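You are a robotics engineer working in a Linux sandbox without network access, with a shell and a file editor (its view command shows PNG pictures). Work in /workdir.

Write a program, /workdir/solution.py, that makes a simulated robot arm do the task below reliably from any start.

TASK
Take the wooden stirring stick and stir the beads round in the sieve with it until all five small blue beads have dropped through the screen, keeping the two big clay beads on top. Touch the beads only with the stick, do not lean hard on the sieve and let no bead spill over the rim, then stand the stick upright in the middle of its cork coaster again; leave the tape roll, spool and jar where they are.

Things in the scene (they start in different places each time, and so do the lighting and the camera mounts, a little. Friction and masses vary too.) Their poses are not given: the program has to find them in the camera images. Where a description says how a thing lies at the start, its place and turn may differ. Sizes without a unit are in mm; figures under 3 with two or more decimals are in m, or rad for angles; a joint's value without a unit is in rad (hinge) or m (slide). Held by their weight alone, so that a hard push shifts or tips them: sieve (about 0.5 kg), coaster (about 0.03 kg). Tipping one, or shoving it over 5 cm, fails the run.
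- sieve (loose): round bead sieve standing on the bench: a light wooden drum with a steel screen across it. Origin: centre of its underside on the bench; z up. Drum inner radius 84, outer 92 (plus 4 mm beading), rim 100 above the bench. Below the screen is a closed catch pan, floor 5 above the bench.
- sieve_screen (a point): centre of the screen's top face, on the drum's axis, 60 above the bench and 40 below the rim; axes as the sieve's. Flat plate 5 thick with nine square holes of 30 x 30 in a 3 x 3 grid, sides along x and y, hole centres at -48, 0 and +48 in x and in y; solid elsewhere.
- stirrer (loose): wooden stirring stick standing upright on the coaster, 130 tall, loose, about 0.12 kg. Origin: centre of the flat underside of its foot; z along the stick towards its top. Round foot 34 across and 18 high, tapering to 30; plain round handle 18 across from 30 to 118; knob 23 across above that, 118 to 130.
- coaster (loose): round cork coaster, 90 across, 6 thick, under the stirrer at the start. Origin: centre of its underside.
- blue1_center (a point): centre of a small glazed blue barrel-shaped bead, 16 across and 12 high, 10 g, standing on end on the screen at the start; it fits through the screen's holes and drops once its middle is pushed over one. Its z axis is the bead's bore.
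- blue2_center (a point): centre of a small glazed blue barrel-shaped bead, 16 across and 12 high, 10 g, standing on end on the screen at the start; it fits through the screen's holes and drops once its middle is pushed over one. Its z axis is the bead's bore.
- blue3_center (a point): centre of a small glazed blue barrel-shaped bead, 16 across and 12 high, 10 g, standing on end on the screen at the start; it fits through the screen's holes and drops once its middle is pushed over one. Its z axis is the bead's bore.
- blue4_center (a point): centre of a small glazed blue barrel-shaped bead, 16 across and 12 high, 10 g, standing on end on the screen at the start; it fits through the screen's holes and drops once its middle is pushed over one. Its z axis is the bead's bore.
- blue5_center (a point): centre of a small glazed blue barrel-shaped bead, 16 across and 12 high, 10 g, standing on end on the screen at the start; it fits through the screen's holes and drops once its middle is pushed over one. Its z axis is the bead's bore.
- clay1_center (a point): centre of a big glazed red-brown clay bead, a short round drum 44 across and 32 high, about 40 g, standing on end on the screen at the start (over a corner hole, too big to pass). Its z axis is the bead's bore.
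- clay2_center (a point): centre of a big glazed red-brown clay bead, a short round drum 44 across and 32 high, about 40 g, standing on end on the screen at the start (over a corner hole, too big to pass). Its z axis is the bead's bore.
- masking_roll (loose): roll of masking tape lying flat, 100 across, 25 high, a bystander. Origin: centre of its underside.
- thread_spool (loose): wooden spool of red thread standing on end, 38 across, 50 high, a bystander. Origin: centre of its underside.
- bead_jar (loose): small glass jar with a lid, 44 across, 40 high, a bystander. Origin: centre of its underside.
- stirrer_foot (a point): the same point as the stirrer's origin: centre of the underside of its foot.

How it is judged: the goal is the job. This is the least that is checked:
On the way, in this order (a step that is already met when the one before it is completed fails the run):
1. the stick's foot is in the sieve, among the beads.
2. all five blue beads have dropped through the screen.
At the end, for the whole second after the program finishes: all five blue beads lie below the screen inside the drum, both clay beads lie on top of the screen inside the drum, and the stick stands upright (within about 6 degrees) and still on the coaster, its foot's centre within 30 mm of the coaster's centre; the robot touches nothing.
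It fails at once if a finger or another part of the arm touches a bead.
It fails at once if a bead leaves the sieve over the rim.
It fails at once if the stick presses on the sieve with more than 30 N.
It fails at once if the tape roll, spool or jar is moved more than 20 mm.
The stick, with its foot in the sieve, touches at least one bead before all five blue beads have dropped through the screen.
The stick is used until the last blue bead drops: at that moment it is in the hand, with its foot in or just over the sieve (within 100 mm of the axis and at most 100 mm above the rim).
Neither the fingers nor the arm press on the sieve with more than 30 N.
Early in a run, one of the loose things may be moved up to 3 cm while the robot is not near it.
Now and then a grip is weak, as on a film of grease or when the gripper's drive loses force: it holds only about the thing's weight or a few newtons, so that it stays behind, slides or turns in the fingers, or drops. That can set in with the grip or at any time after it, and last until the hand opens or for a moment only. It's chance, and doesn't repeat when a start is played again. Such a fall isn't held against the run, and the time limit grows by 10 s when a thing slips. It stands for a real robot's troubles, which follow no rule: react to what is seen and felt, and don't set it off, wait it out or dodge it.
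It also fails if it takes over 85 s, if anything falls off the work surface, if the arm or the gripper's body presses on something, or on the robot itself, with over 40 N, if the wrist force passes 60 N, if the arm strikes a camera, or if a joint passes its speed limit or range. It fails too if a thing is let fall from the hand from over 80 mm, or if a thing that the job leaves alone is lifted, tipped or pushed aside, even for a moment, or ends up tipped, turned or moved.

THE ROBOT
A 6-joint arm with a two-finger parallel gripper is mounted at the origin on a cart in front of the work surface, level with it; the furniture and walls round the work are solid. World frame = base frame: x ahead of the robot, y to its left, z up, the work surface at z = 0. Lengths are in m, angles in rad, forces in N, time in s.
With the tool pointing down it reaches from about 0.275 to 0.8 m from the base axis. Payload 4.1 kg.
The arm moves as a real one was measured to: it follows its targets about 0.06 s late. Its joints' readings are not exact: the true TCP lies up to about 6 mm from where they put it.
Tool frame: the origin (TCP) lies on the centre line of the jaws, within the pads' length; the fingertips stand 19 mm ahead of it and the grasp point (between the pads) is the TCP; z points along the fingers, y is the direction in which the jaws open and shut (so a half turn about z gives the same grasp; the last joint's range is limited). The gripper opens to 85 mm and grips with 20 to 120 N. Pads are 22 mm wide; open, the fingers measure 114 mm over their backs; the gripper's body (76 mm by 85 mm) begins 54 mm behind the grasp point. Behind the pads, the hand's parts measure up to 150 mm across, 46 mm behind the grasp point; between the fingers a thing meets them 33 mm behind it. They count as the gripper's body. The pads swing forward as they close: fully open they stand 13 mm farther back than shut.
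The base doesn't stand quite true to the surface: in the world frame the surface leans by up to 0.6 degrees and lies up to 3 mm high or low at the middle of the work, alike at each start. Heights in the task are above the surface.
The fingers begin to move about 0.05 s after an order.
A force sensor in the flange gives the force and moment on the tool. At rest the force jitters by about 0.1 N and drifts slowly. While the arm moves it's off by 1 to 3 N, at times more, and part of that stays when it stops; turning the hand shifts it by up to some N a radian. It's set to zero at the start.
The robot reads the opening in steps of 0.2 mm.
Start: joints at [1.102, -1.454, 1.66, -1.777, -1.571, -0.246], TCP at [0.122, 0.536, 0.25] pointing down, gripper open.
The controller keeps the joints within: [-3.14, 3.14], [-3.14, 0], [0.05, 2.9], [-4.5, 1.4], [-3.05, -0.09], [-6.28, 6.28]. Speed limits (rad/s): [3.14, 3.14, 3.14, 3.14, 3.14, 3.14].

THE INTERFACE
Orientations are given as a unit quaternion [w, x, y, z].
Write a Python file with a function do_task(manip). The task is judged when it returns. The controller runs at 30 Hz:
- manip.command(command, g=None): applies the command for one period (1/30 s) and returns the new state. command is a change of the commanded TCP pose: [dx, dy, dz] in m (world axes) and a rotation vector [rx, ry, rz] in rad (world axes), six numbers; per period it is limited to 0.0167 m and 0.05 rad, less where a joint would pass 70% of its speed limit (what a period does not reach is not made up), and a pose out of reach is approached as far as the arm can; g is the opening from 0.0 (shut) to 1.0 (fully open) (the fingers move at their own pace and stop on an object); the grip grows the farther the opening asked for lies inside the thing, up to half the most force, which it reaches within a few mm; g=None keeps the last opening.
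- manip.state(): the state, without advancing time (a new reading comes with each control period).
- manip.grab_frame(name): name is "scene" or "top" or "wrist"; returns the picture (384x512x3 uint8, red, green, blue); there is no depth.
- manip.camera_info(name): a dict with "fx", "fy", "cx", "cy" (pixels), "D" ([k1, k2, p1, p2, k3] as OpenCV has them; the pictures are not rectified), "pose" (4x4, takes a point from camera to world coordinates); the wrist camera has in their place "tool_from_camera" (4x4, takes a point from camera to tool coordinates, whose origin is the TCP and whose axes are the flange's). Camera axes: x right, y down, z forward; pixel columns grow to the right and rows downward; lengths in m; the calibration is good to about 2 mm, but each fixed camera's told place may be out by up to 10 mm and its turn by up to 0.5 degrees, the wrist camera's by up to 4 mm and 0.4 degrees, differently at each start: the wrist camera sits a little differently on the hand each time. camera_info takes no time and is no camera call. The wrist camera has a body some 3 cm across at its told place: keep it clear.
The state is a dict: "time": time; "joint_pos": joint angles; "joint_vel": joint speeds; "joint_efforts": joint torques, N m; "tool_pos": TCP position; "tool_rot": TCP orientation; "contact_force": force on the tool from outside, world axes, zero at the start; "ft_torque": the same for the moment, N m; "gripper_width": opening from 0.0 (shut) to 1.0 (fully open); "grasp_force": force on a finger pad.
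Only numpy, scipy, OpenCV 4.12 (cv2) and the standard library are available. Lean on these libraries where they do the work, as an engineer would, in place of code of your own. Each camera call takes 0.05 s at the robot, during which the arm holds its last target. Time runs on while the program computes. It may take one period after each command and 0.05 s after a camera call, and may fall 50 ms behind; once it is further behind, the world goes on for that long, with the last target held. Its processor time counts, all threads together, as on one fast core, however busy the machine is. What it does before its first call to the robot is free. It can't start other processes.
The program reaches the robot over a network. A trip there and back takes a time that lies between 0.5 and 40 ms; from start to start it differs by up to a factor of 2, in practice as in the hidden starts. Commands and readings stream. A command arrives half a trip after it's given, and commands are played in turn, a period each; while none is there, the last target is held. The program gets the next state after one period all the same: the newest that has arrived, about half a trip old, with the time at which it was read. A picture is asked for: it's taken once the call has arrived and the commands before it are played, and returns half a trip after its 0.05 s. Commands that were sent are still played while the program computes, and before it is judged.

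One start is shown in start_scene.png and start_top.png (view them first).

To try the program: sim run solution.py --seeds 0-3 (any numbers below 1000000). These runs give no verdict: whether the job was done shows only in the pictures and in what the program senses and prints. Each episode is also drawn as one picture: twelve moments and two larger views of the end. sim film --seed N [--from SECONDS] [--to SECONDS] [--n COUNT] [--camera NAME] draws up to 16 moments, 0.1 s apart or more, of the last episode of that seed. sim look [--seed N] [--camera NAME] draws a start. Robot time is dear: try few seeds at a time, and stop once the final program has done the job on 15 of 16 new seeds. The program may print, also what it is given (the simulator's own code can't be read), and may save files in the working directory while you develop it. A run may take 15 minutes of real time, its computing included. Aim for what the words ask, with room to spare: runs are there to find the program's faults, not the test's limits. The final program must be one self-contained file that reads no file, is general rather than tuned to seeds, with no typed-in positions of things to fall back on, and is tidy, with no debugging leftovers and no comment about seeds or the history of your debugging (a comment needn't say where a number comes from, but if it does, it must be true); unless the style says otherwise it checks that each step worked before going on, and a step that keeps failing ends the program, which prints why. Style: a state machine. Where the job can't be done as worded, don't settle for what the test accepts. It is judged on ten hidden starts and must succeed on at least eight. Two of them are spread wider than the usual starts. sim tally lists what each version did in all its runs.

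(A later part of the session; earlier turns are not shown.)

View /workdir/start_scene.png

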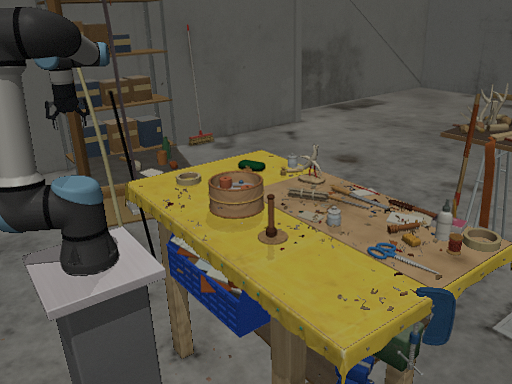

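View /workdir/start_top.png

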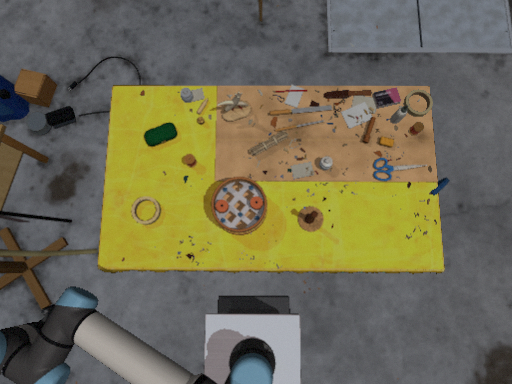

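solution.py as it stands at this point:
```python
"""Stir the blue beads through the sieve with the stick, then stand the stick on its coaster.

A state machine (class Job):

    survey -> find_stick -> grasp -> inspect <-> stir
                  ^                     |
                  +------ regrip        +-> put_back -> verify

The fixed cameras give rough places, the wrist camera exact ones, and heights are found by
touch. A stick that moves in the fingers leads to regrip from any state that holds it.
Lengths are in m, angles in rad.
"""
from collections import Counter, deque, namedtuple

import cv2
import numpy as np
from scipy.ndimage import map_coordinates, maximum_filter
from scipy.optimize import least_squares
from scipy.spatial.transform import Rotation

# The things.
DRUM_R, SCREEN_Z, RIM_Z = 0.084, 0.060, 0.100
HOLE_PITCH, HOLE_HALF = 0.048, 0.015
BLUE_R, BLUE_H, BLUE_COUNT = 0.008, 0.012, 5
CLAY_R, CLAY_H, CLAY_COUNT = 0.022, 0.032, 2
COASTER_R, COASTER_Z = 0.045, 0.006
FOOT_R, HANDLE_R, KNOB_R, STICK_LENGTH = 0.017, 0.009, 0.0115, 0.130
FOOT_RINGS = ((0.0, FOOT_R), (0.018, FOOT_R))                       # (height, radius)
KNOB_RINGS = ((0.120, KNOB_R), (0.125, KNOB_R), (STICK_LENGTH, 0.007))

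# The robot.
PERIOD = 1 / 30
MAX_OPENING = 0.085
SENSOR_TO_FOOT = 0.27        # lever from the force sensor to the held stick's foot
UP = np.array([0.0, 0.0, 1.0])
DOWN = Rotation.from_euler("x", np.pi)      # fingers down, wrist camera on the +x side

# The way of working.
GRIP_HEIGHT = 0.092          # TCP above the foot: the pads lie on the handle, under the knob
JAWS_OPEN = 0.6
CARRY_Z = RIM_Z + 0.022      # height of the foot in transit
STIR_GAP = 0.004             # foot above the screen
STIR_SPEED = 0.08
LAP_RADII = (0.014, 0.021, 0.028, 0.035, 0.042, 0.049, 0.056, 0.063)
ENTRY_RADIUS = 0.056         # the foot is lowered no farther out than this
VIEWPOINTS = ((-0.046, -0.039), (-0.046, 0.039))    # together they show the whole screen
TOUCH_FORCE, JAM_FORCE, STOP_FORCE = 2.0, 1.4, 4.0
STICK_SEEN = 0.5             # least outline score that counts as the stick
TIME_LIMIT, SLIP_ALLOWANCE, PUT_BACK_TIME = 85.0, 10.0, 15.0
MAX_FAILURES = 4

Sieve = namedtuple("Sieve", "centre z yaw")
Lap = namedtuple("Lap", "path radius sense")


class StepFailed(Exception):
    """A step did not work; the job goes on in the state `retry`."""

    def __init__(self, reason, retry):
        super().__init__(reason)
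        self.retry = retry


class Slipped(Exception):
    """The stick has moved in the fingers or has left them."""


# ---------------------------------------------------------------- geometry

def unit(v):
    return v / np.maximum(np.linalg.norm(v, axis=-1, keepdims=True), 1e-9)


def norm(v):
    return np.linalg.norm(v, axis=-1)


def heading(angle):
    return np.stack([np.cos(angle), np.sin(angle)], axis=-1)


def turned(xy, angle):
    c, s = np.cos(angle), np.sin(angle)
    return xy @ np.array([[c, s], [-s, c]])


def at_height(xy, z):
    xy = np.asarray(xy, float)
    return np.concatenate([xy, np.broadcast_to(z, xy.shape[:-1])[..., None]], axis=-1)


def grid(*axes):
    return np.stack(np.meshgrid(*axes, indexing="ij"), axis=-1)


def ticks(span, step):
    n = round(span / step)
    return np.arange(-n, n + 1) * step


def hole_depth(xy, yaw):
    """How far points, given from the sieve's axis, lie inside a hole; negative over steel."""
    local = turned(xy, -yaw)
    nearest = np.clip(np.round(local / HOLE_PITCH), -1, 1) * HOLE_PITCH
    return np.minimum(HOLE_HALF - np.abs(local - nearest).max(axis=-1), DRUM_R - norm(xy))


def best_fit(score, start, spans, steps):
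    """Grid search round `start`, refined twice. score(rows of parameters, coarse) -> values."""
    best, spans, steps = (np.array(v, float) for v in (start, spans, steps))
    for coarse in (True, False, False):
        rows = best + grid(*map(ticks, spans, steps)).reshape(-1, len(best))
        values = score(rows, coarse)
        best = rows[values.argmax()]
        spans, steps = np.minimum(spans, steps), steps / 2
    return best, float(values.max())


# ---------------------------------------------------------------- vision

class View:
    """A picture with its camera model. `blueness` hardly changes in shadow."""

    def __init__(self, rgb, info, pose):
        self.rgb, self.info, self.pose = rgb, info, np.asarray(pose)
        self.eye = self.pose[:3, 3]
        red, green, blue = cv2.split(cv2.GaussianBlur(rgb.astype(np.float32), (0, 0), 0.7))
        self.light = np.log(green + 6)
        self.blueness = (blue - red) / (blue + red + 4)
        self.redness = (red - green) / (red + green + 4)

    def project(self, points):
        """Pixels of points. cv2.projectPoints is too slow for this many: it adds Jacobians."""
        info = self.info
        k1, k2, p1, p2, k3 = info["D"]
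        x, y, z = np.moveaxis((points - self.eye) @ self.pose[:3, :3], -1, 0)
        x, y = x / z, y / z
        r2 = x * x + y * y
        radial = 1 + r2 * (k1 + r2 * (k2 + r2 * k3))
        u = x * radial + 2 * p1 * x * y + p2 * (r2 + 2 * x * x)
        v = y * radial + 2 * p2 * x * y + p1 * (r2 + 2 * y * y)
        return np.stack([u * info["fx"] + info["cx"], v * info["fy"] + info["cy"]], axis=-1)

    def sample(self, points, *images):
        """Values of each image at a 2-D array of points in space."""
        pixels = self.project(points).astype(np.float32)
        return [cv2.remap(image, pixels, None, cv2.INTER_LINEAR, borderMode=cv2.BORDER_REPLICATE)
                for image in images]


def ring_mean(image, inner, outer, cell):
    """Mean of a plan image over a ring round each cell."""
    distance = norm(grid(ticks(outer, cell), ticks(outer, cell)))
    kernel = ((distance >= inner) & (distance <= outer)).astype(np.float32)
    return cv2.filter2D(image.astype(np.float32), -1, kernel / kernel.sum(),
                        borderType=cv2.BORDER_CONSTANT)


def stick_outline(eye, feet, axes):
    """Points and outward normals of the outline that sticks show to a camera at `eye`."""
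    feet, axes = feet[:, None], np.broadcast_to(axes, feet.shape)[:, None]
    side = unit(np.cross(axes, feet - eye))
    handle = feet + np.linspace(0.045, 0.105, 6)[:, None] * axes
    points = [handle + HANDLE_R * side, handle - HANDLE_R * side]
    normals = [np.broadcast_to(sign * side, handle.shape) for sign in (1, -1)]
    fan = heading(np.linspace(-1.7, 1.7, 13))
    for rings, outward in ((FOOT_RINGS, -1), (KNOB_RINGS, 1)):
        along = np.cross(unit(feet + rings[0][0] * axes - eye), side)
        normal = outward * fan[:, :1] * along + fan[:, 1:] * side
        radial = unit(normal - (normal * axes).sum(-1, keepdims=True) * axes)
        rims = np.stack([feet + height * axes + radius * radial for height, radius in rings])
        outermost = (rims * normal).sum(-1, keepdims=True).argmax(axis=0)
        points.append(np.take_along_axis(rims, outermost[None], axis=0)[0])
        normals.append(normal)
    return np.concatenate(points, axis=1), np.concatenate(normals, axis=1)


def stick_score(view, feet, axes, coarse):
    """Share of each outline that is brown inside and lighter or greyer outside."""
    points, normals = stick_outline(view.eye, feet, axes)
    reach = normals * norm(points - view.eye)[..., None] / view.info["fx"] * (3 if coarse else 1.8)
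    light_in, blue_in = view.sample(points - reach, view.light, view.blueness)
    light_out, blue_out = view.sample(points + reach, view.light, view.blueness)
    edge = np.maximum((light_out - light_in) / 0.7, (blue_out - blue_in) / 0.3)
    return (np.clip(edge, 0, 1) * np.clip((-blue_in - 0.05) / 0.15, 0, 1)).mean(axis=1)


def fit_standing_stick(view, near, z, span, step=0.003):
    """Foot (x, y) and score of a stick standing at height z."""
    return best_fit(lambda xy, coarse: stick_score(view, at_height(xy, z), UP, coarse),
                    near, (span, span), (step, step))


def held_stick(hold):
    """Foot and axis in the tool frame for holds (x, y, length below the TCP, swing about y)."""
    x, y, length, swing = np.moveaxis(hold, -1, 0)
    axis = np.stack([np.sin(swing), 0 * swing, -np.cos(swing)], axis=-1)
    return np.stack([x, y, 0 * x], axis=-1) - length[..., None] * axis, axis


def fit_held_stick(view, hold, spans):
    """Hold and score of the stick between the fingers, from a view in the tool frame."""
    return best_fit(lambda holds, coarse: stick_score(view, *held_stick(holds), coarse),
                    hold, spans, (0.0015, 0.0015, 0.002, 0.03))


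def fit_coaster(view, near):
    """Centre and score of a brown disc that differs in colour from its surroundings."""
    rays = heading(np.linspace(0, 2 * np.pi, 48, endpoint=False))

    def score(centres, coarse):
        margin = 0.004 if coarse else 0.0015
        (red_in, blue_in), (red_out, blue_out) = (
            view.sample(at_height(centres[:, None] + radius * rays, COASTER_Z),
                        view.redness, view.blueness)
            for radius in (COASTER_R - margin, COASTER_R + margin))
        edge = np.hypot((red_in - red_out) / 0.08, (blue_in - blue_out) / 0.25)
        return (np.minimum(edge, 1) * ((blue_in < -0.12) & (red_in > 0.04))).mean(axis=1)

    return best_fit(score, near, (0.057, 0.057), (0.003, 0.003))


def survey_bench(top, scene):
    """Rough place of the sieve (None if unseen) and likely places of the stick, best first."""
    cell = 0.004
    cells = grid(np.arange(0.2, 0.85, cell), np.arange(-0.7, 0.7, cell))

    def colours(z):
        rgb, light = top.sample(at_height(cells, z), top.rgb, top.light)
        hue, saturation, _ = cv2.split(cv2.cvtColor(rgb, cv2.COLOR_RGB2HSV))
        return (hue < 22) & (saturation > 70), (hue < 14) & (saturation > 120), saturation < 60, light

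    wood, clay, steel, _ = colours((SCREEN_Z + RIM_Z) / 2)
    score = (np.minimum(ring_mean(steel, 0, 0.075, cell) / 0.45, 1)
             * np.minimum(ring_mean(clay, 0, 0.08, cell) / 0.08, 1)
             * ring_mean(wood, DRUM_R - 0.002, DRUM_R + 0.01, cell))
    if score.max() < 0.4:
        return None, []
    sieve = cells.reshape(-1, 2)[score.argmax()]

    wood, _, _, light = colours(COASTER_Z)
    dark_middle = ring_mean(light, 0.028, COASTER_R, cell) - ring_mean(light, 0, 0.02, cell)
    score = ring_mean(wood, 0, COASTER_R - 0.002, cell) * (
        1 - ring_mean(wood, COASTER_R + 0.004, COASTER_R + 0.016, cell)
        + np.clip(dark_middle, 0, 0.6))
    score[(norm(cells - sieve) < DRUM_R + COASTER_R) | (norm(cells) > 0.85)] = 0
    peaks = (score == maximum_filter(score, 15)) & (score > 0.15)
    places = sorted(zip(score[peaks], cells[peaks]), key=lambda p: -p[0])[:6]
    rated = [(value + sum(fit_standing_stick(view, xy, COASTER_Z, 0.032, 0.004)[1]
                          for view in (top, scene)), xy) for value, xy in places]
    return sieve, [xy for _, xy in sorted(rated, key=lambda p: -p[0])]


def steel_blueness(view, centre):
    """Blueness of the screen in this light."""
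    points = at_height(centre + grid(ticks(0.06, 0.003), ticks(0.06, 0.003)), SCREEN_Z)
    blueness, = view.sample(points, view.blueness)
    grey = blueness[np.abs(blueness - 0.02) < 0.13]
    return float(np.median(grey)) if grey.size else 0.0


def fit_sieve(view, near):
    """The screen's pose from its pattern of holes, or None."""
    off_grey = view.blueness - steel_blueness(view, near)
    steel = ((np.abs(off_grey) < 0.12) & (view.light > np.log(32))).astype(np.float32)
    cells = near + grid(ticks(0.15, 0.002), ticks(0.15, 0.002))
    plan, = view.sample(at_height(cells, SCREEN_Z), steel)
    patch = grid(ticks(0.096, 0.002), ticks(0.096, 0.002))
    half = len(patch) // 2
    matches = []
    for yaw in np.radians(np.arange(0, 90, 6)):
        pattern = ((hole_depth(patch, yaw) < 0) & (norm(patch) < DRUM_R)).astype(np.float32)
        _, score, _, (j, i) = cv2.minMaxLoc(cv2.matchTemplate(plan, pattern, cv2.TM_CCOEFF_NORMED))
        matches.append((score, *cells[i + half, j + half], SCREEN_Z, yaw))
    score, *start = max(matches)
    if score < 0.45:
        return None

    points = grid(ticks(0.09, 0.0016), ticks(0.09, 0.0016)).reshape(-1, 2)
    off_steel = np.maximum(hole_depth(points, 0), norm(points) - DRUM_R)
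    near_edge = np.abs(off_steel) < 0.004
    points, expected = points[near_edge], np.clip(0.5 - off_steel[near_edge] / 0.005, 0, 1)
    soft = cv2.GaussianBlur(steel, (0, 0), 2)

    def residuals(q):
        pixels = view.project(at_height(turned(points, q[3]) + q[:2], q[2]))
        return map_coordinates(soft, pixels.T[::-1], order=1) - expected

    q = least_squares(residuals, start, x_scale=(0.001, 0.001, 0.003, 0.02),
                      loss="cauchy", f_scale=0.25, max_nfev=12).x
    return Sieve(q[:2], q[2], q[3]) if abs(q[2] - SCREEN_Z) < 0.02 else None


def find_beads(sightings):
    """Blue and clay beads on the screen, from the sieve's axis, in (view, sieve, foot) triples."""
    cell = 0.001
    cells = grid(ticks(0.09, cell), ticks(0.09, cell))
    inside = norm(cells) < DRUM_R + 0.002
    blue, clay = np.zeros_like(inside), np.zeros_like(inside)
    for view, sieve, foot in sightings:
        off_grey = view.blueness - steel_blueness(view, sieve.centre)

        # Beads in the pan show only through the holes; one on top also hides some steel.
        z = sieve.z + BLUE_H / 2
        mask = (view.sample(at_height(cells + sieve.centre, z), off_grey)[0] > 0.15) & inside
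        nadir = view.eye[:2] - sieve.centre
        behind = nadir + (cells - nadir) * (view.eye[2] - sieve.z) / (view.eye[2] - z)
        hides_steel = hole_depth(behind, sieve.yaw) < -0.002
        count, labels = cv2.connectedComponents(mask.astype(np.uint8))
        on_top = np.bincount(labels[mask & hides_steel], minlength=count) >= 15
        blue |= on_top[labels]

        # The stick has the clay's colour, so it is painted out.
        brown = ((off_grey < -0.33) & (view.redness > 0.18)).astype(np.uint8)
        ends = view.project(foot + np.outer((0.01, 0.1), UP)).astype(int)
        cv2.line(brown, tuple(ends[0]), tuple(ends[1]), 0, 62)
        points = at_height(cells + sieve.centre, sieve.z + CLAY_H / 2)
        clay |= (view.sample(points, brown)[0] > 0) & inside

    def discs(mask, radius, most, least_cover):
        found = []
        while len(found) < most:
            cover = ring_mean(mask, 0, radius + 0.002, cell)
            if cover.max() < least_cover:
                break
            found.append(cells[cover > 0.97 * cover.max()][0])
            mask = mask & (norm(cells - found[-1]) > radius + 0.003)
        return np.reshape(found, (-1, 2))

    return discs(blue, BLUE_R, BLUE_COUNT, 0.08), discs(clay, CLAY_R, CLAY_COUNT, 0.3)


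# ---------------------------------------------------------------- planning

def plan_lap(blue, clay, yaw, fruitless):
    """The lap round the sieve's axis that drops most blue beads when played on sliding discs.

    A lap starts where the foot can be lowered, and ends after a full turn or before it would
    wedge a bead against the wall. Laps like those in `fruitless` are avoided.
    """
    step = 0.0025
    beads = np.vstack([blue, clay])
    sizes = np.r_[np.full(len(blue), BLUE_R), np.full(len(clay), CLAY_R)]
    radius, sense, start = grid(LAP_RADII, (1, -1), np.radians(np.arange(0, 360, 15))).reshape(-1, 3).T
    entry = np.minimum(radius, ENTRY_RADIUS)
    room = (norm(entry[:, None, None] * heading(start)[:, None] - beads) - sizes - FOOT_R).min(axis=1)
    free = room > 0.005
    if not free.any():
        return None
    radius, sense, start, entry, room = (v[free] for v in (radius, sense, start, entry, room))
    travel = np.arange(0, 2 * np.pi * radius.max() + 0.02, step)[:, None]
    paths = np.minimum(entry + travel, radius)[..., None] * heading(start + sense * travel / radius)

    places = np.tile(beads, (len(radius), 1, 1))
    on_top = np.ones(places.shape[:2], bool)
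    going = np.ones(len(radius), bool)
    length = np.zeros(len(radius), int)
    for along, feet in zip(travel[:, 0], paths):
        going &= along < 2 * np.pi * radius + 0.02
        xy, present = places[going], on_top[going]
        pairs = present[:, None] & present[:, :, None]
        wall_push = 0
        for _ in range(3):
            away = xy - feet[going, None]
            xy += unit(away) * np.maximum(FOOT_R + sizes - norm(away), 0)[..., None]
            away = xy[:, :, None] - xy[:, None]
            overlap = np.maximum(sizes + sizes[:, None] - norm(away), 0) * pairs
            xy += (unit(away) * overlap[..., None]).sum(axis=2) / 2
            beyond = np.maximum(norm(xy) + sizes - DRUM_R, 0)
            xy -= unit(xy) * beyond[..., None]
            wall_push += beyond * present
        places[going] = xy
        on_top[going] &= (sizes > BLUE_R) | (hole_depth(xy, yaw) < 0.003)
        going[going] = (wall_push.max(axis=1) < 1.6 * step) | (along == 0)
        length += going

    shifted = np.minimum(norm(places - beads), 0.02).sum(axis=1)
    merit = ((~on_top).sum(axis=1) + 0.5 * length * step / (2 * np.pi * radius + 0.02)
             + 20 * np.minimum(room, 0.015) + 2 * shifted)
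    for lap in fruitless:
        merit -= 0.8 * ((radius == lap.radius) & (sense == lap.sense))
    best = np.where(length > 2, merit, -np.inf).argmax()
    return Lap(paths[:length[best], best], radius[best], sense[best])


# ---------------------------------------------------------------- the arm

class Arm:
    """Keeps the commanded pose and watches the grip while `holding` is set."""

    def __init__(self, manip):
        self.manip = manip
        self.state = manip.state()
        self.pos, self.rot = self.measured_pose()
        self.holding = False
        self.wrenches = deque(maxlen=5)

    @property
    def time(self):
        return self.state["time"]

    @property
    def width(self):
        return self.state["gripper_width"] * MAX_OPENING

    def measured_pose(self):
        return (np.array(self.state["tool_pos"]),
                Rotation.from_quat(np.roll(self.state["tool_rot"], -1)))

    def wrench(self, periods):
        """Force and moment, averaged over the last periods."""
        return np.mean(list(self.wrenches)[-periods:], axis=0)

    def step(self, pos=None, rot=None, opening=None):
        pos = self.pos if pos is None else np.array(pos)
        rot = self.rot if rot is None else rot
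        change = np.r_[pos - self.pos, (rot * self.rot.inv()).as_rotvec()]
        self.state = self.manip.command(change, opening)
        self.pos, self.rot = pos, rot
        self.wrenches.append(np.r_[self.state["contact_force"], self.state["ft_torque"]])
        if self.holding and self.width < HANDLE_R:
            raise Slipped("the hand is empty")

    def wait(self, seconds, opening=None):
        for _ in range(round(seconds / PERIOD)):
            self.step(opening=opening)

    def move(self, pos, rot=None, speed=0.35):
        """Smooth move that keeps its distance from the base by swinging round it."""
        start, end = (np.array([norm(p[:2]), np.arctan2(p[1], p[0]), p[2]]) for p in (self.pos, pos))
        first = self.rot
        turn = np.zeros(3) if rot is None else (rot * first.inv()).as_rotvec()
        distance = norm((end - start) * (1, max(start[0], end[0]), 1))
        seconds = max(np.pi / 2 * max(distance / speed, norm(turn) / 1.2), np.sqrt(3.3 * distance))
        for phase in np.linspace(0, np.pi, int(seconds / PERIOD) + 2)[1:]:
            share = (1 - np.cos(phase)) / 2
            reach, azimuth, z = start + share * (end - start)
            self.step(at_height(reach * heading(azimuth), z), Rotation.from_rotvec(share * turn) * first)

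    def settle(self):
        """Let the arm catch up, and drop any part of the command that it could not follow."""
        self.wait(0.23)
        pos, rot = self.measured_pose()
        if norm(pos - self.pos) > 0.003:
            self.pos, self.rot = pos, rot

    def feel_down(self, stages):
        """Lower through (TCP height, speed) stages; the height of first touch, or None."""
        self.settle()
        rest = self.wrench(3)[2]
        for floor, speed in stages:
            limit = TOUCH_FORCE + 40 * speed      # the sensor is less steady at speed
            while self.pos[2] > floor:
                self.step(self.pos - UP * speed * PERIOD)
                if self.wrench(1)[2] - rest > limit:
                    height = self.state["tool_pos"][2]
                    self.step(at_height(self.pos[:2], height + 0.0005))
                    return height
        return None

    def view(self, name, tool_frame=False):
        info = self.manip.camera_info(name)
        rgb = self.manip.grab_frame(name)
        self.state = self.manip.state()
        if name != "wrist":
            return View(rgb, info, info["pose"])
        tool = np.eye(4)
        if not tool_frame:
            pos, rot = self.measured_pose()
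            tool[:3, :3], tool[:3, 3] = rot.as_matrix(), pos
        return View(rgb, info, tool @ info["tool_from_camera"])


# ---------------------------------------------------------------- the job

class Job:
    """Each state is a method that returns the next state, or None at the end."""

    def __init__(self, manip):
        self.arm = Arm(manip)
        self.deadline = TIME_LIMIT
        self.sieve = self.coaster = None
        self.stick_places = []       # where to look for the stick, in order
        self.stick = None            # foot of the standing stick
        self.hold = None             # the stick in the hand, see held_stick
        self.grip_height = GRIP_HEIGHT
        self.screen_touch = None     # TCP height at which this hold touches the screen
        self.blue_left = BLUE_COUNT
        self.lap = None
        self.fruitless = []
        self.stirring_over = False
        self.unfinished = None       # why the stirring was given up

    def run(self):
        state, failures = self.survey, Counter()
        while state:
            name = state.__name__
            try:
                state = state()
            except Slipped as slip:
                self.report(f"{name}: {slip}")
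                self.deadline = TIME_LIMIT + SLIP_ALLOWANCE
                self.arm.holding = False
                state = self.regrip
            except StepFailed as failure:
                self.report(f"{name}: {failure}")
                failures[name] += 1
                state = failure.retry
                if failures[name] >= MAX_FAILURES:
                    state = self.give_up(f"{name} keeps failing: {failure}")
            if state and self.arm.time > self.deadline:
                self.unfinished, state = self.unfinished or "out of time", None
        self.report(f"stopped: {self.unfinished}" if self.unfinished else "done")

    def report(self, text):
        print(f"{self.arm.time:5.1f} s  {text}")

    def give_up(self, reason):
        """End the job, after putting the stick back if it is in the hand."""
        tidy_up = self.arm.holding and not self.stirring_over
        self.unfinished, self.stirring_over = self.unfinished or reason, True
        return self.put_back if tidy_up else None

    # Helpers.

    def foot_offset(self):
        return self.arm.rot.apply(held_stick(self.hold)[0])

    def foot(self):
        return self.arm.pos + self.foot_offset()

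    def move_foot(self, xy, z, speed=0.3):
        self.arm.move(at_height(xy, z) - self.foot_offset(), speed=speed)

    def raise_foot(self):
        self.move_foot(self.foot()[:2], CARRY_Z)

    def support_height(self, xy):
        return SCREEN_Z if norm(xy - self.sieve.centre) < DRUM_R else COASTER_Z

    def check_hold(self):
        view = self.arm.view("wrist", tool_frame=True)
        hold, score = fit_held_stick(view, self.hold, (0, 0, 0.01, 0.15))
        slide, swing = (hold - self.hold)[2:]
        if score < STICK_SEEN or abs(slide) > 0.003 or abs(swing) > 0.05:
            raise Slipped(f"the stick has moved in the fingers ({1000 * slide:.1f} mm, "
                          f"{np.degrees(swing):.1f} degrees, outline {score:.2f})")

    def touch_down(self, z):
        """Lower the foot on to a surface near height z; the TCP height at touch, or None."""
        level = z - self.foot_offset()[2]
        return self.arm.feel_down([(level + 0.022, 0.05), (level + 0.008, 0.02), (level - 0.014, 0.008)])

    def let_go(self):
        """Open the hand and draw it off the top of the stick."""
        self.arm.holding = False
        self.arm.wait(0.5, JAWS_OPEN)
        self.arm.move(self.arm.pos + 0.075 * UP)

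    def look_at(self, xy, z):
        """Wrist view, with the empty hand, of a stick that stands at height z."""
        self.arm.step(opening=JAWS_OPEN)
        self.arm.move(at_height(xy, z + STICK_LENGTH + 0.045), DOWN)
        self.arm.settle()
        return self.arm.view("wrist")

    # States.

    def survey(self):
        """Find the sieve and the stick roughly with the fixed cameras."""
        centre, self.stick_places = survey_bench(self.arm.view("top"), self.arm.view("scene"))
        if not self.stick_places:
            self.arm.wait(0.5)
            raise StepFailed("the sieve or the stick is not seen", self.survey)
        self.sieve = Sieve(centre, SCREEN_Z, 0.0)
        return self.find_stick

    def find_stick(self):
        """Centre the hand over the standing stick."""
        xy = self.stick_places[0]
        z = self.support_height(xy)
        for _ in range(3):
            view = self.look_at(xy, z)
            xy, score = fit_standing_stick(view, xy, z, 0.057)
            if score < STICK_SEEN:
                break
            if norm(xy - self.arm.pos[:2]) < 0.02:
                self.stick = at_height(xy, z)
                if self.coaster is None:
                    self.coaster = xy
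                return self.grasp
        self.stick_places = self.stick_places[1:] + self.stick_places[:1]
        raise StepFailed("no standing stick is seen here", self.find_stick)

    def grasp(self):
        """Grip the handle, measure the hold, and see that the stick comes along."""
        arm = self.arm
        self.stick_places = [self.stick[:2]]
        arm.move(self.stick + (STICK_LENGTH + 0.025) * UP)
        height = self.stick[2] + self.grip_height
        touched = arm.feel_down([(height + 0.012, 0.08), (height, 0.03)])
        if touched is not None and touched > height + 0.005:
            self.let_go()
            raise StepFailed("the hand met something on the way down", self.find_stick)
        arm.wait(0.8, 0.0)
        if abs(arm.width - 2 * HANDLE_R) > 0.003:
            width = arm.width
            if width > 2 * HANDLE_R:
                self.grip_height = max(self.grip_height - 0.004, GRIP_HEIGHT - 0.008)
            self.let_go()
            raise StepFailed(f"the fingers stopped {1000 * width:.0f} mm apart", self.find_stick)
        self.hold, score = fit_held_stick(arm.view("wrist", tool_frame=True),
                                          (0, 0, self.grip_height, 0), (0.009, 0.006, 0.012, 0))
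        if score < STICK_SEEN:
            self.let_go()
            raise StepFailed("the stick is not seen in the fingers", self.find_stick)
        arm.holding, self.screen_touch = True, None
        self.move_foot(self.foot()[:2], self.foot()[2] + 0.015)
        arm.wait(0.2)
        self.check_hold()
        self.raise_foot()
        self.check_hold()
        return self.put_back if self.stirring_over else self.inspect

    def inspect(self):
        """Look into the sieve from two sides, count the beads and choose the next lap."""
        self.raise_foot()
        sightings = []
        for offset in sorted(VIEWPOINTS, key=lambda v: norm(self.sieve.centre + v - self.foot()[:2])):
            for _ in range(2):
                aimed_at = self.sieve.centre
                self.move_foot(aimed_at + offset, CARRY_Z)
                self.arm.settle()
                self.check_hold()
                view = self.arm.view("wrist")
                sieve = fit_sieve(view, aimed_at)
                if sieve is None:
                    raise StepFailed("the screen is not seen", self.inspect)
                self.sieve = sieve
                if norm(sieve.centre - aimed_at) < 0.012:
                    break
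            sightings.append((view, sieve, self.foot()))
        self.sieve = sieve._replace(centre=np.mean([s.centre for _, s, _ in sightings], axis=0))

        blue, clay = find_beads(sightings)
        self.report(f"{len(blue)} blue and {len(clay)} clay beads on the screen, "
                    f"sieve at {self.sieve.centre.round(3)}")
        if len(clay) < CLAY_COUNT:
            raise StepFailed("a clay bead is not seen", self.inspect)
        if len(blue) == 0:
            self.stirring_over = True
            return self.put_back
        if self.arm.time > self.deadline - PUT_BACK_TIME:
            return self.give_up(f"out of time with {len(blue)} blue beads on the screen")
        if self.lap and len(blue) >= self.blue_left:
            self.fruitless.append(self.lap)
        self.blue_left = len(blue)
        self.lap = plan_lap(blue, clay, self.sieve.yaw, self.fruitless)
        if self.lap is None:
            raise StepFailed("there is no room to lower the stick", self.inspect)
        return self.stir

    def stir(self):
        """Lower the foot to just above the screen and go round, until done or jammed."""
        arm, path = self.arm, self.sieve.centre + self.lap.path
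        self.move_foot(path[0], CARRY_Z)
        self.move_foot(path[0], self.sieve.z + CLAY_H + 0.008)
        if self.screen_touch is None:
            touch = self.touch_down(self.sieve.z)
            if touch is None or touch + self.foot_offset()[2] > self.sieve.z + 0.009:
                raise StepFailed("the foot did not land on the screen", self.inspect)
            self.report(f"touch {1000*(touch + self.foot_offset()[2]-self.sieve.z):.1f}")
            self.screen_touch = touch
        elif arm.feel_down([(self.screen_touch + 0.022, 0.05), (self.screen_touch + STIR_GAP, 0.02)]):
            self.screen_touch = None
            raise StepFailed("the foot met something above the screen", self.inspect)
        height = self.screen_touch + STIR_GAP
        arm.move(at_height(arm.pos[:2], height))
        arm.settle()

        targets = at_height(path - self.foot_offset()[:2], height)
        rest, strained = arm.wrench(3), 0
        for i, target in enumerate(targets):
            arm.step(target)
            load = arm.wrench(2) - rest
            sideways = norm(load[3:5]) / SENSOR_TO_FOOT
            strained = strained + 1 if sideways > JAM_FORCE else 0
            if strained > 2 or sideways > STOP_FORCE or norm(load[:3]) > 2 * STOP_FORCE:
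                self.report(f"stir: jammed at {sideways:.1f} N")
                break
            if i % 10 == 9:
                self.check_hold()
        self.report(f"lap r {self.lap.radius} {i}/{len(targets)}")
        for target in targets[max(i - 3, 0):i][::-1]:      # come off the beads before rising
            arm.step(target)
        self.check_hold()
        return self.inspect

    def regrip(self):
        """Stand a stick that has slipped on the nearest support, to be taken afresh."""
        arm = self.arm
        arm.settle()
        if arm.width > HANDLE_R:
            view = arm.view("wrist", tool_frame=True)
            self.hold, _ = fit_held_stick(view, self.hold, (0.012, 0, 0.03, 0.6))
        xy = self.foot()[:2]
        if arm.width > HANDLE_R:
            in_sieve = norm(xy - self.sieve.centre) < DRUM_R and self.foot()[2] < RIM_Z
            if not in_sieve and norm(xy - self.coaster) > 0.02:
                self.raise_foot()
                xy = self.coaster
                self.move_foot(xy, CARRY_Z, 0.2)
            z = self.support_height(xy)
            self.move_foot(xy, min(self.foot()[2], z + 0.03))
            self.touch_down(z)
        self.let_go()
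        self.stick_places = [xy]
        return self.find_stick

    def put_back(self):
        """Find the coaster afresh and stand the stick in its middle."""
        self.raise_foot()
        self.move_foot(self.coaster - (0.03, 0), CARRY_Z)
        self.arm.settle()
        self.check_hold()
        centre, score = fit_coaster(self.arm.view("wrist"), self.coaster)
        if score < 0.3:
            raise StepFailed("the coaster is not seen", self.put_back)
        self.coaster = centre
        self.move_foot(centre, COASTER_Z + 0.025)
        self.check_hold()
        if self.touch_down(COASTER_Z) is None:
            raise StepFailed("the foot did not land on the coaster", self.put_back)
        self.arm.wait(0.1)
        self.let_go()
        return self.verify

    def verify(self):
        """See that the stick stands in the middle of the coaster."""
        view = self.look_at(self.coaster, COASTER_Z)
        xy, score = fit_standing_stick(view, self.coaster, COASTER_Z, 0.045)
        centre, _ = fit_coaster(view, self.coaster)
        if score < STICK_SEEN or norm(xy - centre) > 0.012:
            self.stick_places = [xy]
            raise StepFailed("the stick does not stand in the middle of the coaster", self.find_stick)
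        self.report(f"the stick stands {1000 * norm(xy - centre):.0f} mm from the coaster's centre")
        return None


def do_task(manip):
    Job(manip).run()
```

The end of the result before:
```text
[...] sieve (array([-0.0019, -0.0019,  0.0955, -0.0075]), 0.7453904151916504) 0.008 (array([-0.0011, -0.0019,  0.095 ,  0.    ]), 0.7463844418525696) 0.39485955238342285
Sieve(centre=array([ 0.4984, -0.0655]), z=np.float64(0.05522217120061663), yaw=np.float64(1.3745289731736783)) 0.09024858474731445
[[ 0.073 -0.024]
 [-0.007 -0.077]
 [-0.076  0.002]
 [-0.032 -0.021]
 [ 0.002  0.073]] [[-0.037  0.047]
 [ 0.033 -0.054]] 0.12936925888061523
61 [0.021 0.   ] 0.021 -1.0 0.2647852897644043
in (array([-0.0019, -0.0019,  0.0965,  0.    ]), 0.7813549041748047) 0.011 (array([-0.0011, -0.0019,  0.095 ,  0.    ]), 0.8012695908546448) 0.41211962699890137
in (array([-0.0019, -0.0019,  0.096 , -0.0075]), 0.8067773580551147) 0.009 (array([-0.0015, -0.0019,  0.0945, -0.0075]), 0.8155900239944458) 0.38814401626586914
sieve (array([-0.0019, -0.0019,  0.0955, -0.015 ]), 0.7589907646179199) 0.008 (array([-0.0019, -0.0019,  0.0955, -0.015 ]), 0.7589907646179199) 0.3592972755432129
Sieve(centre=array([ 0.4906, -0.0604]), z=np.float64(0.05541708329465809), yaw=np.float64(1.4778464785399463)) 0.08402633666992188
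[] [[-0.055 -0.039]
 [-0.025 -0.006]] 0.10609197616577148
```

```bash
cd /workdir; cat > t5.py <<'E'
import solution as S, numpy as np, inspect
src=inspect.getsource(S.plan_lap).replace("    best = np.where","    for r in LAP_RADII:\n        k=np.where(radius==r)[0]\n        if len(k): print(r,[(int(np.degrees(start[j])),int(sense[j]),int(length[j]),int((~on_top[j]).sum())) for j in k[np.argsort(-merit[k])][:8]])\n    best = np.where")
exec(src,S.__dict__)
S.plan_lap(np.array([[ 0.073,-0.024],[-0.007,-0.077],[-0.076,0.002],[-0.032,-0.021],[0.002,0.073]]),np.array([[-0.037,0.047],[0.033,-0.054]]),1.3745,[])
S.plan_lap(np.array([[-0.036,0.065],[0.036,-0.065],[0.06,0.04],[-0.033,0.008],[-0.071,-0.029]]),np.array([[-0.02,-0.058],[0.013,0.057]]),.5027,[])
E
python3 t5.py
```

```text
0.014 [(59, 1, 44, 0), (29, 1, 44, 0), (345, -1, 44, 0), (0, 1, 44, 0), (14, -1, 44, 0), (59, -1, 44, 0), (45, -1, 44, 0), (29, -1, 44, 0)]
0.021 [(0, -1, 61, 0), (59, 1, 61, 0), (45, 1, 61, 0), (59, -1, 61, 0), (0, 1, 61, 0), (14, -1, 61, 0), (45, -1, 61, 0), (29, 1, 61, 0)]
0.028 [(0, 1, 21, 0), (59, -1, 19, 0), (14, 1, 18, 0), (29, 1, 16, 0), (45, -1, 16, 0), (29, -1, 14, 0), (45, 1, 13, 0), (14, -1, 11, 0)]
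0.035 [(0, 1, 24, 0), (14, 1, 21, 0), (59, -1, 22, 0), (29, 1, 17, 0), (45, -1, 18, 0), (45, 1, 13, 0), (29, -1, 14, 0), (59, 1, 10, 0)]
0.042 [(14, 1, 25, 0), (0, 1, 29, 0), (59, -1, 26, 0), (29, 1, 20, 0), (45, -1, 21, 0), (45, 1, 16, 0), (29, -1, 17, 0), (59, 1, 12, 0)]
0.049 [(14, 1, 37, 0), (29, 1, 32, 0), (45, 1, 27, 0), (45, -1, 29, 0), (59, -1, 35, 0), (29, -1, 24, 0), (14, -1, 19, 0), (0, 1, 43, 0)]
0.056 [(14, 1, 26, 0), (29, 1, 20, 0), (45, -1, 21, 0), (45, 1, 14, 0), (29, -1, 15, 0), (14, -1, 10, 0), (59, -1, 27, 0), (59, 1, 8, 0)]
0.063 [(14, 1, 34, 0), (45, -1, 30, 0), (29, 1, 28, 0), (29, -1, 23, 0), (45, 1, 21, 0), (14, -1, 16, 0), (59, -1, 36, 0), (59, 1, 15, 0)]
0.014 [(345, 1, 44, 0), (0, -1, 44, 0), (315, 1, 44, 0), (330, -1, 44, 0), (315, -1, 44, 0), (330, 1, 44, 0), (345, -1, 44, 0), (0, 1, 44, 0)]
0.021 [(315, -1, 61, 0), (315, 1, 61, 0), (330, -1, 61, 0), (330, 1, 61, 0), (345, -1, 61, 0), (345, 1, 61, 0), (0, 1, 61, 0), (0, -1, 61, 0)]
0.028 [(315, 1, 20, 0), (0, -1, 18, 0), (330, 1, 17, 0), (345, -1, 15, 0), (345, 1, 14, 0), (14, -1, 21, 0), (0, 1, 12, 0), (330, -1, 12, 0)]
0.035 [(315, 1, 23, 0), (0, -1, 20, 0), (330, 1, 19, 0), (345, 1, 16, 0), (345, -1, 16, 0), (14, -1, 23, 0), (0, 1, 12, 0), (330, -1, 12, 0)]
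0.042 [(330, 1, 23, 0), (0, -1, 23, 0), (345, 1, 19, 0), (345, -1, 19, 0), (0, 1, 15, 0), (330, -1, 14, 0), (315, 1, 28, 0), (14, -1, 27, 0)]
0.049 [(330, 1, 33, 0), (0, -1, 35, 0), (345, 1, 28, 0), (345, -1, 30, 0), (330, -1, 25, 0), (0, 1, 22, 0), (14, -1, 41, 0), (315, 1, 38, 0)]
0.056 [(0, -1, 21, 0), (330, 1, 22, 0), (345, 1, 16, 0), (345, -1, 15, 0), (0, 1, 11, 0), (330, -1, 9, 0)]
0.063 [(330, 1, 95, 2), (345, 1, 88, 2), (0, 1, 82, 2), (0, -1, 32, 0), (345, -1, 25, 0), (330, -1, 19, 0)]
```

```bash
cd /workdir; python3 - <<'E'
s=open('solution.py').read()
a=s.index("        xy, present = places[going]"); b=s.index("        length += going")
s=s[:a]+'''        xy, present = places[going], on_top[going]
        pairs = present[:, None] & present[:, :, None]
        for _ in range(3):
            away = xy - feet[going, None]
            by_foot = unit(away) * (np.maximum(FOOT_R + sizes - norm(away), 0) * present)[..., None]
            xy += by_foot
            away = xy[:, :, None] - xy[:, None]
            by_beads = unit(away) * (np.maximum(sizes + sizes[:, None] - norm(away), 0) * pairs)[..., None]
            xy += by_beads.sum(axis=2) / 2
            beyond = np.maximum(norm(xy) + sizes - DRUM_R, 0)
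            xy -= unit(xy) * beyond[..., None]
        pushes = np.concatenate([by_foot[:, :, None], by_beads], axis=2)
        outward = (pushes * unit(xy)[:, :, None]).sum(axis=-1)
        wedged = (beyond[..., None] > 0) & (outward > np.maximum(0.8 * norm(pushes), 0.0005))
        places[going] = xy
        on_top[going] &= (sizes > BLUE_R) | (hole_depth(xy, yaw) < 0.002)
        going[going] = ~wedged.any(axis=(1, 2)) | (along < 2 * step)
'''+s[b:]
s=s.replace('''        self.hold = None             # the stick in the hand, see held_stick
''','''        self.hold = None             # the stick in the hand, see held_stick
        self.first_hold = None       # the same when it was gripped
''')
s=s.replace('''        view = self.arm.view("wrist", tool_frame=True)
        hold, score = fit_held_stick(view, self.hold, (0, 0, 0.01, 0.15))
        slide, swing = (hold - self.hold)[2:]
        if score < STICK_SEEN or abs(slide) > 0.003 or abs(swing) > 0.05:
            raise Slipped(f"the stick has moved in the fingers ({1000 * slide:.1f} mm, "
                          f"{np.degrees(swing):.1f} degrees, outline {score:.2f})")
''','''        """Follow the stick's slow creep in the fingers; anything more is a slip."""
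        view = self.arm.view("wrist", tool_frame=True)
        hold, score = fit_held_stick(view, self.hold, (0, 0, 0.01, 0.15))
        slide, swing = (hold - self.first_hold)[2:]
        if score < STICK_SEEN or abs(slide) > 0.0035 or abs(swing) > 0.08:
            raise Slipped(f"the stick has moved in the fingers ({1000 * slide:.1f} mm, "
                          f"{np.degrees(swing):.1f} degrees, outline {score:.2f})")
        self.hold = np.r_[self.hold[:3], hold[3]]
''')
s=s.replace("arm.holding, self.screen_touch = True, None","arm.holding, self.first_hold, self.screen_touch = True, self.hold, None")
s=s.replace('''        targets = at_height(path - self.foot_offset()[:2], height)
        rest, strained = arm.wrench(3), 0
        for i, target in enumerate(targets):
            arm.step(target)
''','''        def go_to(xy):
            arm.step(at_height(xy - self.foot_offset()[:2], height))

        rest, strained = arm.wrench(3), 0
        for i, xy in enumerate(path):
            go_to(xy)
''').replace("{len(targets)}","{len(path)}").replace('''        for target in targets[max(i - 3, 0):i][::-1]:      # come off the beads before rising
            arm.step(target)''','''        for xy in path[max(i - 3, 0):i][::-1]:      # come off the beads before rising
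            go_to(xy)''')
s=s.replace("STIR_SPEED = 0.08\n","STIR_STEP = 0.0025           # travel per period\n").replace("    step = 0.0025\n","    step = STIR_STEP\n")
open('solution.py','w').write(s)
E
python3 t5.py
cat > rec.txt <<'E'

import pickle as _p, os as _os
class _Rec:
    def __init__(s,m): s.m=m; s.log=[]; s.shots=[]
    def state(s): return s.m.state()
    def camera_info(s,n): return s.m.camera_info(n)
    def command(s,c,g=None):
        st=s.m.command(c,g); s.log.append(np.r_[st["time"],st["tool_pos"],st["contact_force"],st["ft_torque"],st["gripper_width"],st["grasp_force"]]); return st
    def grab_frame(s,n):
        f=s.m.grab_frame(n); s.shots.append(dict(name=n,rgb=f,info=s.m.camera_info(n),st=s.m.state())); return f
def do_task(m):
    r=_Rec(m); j=Job(r)
    try: j.run()
    finally:
        name="d/r_%06d.pkl"%int(r.shots[0]["rgb"].sum()%1000000); print(name)
        _p.dump((r.shots,np.array(r.log)),open(name,"wb"))
E
cat solution.py rec.txt > dev.py; sim run dev.py --seeds 1-4
```

```text
0.014 [(59, 1, 44, 0), (29, 1, 44, 0), (345, -1, 44, 0), (0, 1, 44, 0), (14, -1, 44, 0), (59, -1, 44, 0), (45, -1, 44, 0), (29, -1, 44, 0)]
0.021 [(0, -1, 61, 0), (59, 1, 61, 0), (45, 1, 61, 0), (59, -1, 61, 0), (0, 1, 61, 0), (14, -1, 61, 0), (45, -1, 61, 0), (29, 1, 61, 0)]
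0.028 [(0, 1, 21, 0), (59, -1, 19, 0), (14, 1, 18, 0), (45, -1, 16, 0), (29, 1, 15, 0), (29, -1, 13, 0), (45, 1, 12, 0), (14, -1, 10, 0)]
0.035 [(0, 1, 24, 0), (14, 1, 20, 0), (59, -1, 21, 0), (29, 1, 17, 0), (45, -1, 18, 0), (45, 1, 13, 0), (29, -1, 14, 0), (59, 1, 9, 0)]
0.042 [(59, -1, 45, 1), (0, 1, 47, 1), (14, 1, 42, 1), (45, -1, 40, 1), (29, 1, 38, 1), (29, -1, 36, 1), (45, 1, 33, 1), (14, -1, 31, 1)]
0.049 [(255, -1, 132, 3), (255, 1, 77, 3), (14, 1, 48, 1), (45, -1, 46, 1), (29, 1, 43, 1), (29, -1, 41, 1), (59, -1, 51, 1), (45, 1, 38, 1)]
0.056 [(14, 1, 25, 0), (45, -1, 21, 0), (29, 1, 19, 0), (29, -1, 15, 0), (45, 1, 13, 0), (14, -1, 9, 0), (59, -1, 26, 0), (59, 1, 8, 0)]
0.063 [(45, 1, 167, 4), (14, -1, 167, 4), (14, 1, 167, 4), (29, -1, 167, 4), (29, 1, 167, 4), (45, -1, 167, 4), (59, -1, 167, 4), (59, 1, 167, 4)]
0.014 [(345, 1, 44, 0), (0, -1, 44, 0), (315, 1, 44, 0), (330, -1, 44, 0), (315, -1, 44, 0), (330, 1, 44, 0), (345, -1, 44, 0), (0, 1, 44, 0)]
0.021 [(315, -1, 61, 0), (315, 1, 61, 0), (330, -1, 61, 0), (330, 1, 61, 0), (345, -1, 61, 0), (345, 1, 61, 0), (0, 1, 61, 0), (0, -1, 61, 0)]
0.028 [(315, 1, 20, 0), (330, 1, 17, 0), (0, -1, 17, 0), (345, 1, 14, 0), (345, -1, 14, 0), (14, -1, 20, 0), (0, 1, 11, 0), (330, -1, 11, 0)]
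0.035 [(315, 1, 23, 0), (330, 1, 19, 0), (0, -1, 19, 0), (14, -1, 23, 0), (345, 1, 15, 0), (345, -1, 15, 0), (0, 1, 12, 0), (330, -1, 12, 0)]
0.042 [(330, 1, 45, 1), (0, -1, 44, 1), (345, 1, 40, 1), (345, -1, 40, 1), (0, 1, 36, 1), (330, -1, 35, 1), (315, 1, 49, 1), (14, -1, 48, 1)]
0.049 [(330, 1, 51, 1), (0, -1, 50, 1), (345, 1, 46, 1), (345, -1, 45, 1), (0, 1, 41, 1), (330, -1, 40, 1), (315, 1, 56, 1), (14, -1, 55, 1)]
0.056 [(0, -1, 20, 0), (330, 1, 22, 0), (345, 1, 16, 0), (345, -1, 14, 0), (0, 1, 10, 0), (330, -1, 8, 0)]
0.063 [(0, 1, 167, 4), (0, -1, 167, 4), (345, 1, 167, 4), (345, -1, 167, 4), (330, 1, 167, 4), (330, -1, 167, 4)]
seed 1: ran (39.8 s, 0.57 s of it while the program computed)
  peaks (forces smoothed over 0.04 s; joint_speed as a share of its limit): {'wrist_N': 9.76, 'joint_speed': 0.24}
  printed:
     11.0 s  5 blue and 2 clay beads on the screen, sieve at [ 0.498 -0.066]
     14.4 s  touch 0.1
     21.9 s  lap r 0.063 166/167
     24.5 s  1 blue and 2 clay beads on the screen, sieve at [ 0.498 -0.066]
     29.7 s  stir: jammed at 1.7 N
     29.7 s  lap r 0.042 58/114
     32.0 s  0 blue and 2 clay beads on the screen, sieve at [ 0.496 -0.056]
     38.5 s  the stick stands 3 mm from the coaster's centre
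     38.5 s  done
    d/r_627980.pkl
seed 2: ran (40.64 s, 0.42 s of it while the program computed)
  peaks (forces smoothed over 0.04 s; joint_speed as a share of its limit): {'wrist_N': 9.58, 'joint_speed': 0.24}
  printed:
     12.4 s  5 blue and 2 clay beads on the screen, sieve at [ 0.495 -0.059]
     15.7 s  touch -1.2
     23.1 s  lap r 0.063 166/167
     25.5 s  1 blue and 2 clay beads on the screen, sieve at [ 0.5   -0.058]
     30.0 s  lap r 0.014 43/44
     32.5 s  0 blue and 2 clay beads on the screen, sieve at [ 0.5   -0.058]
     39.3 s  the stick stands 4 mm from the coaster's centre
     39.3 s  done
    d/r_447533.pkl
seed 3: ran (39.53 s, 0.51 s of it while the program computed)
  peaks (forces smoothed over 0.04 s; joint_speed as a share of its limit): {'wrist_N': 9.09, 'joint_speed': 0.23}
  printed:
     11.1 s  5 blue and 2 clay beads on the screen, sieve at [ 0.506 -0.038]
     14.3 s  touch -0.8
     20.3 s  lap r 0.049 131/132
     22.7 s  1 blue and 2 clay beads on the screen, sieve at [ 0.506 -0.038]
     28.6 s  stir: jammed at 2.0 N
     28.6 s  lap r 0.042 73/114
     31.6 s  0 blue and 2 clay beads on the screen, sieve at [ 0.495 -0.041]
     38.2 s  the stick stands 2 mm from the coaster's centre
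     38.2 s  done
    d/r_481781.pkl
seed 4: ran (40.47 s, 0.43 s of it while the program computed)
  peaks (forces smoothed over 0.04 s; joint_speed as a share of its limit): {'wrist_N': 8.57, 'joint_speed': 0.23}
  printed:
     10.2 s  5 blue and 2 clay beads on the screen, sieve at [ 0.496 -0.089]
     13.7 s  touch -1.8
     19.7 s  lap r 0.049 131/132
     22.1 s  1 blue and 2 clay beads on the screen, sieve at [ 0.496 -0.089]
     27.4 s  lap r 0.021 60/61
     29.9 s  0 blue and 2 clay beads on the screen, sieve at [ 0.496 -0.089]
     39.1 s  the stick stands 4 mm from the coaster's centre
     39.1 s  done
    d/r_956050.pkl
seed 1 drawn, picture: /workdir/pics/film_9_1.png
seed 2 drawn, picture: /workdir/pics/film_9_2.png
seed 3 drawn, picture: /workdir/pics/film_9_3.png
seed 4 drawn, picture: /workdir/pics/film_9_4.png
4 run
```

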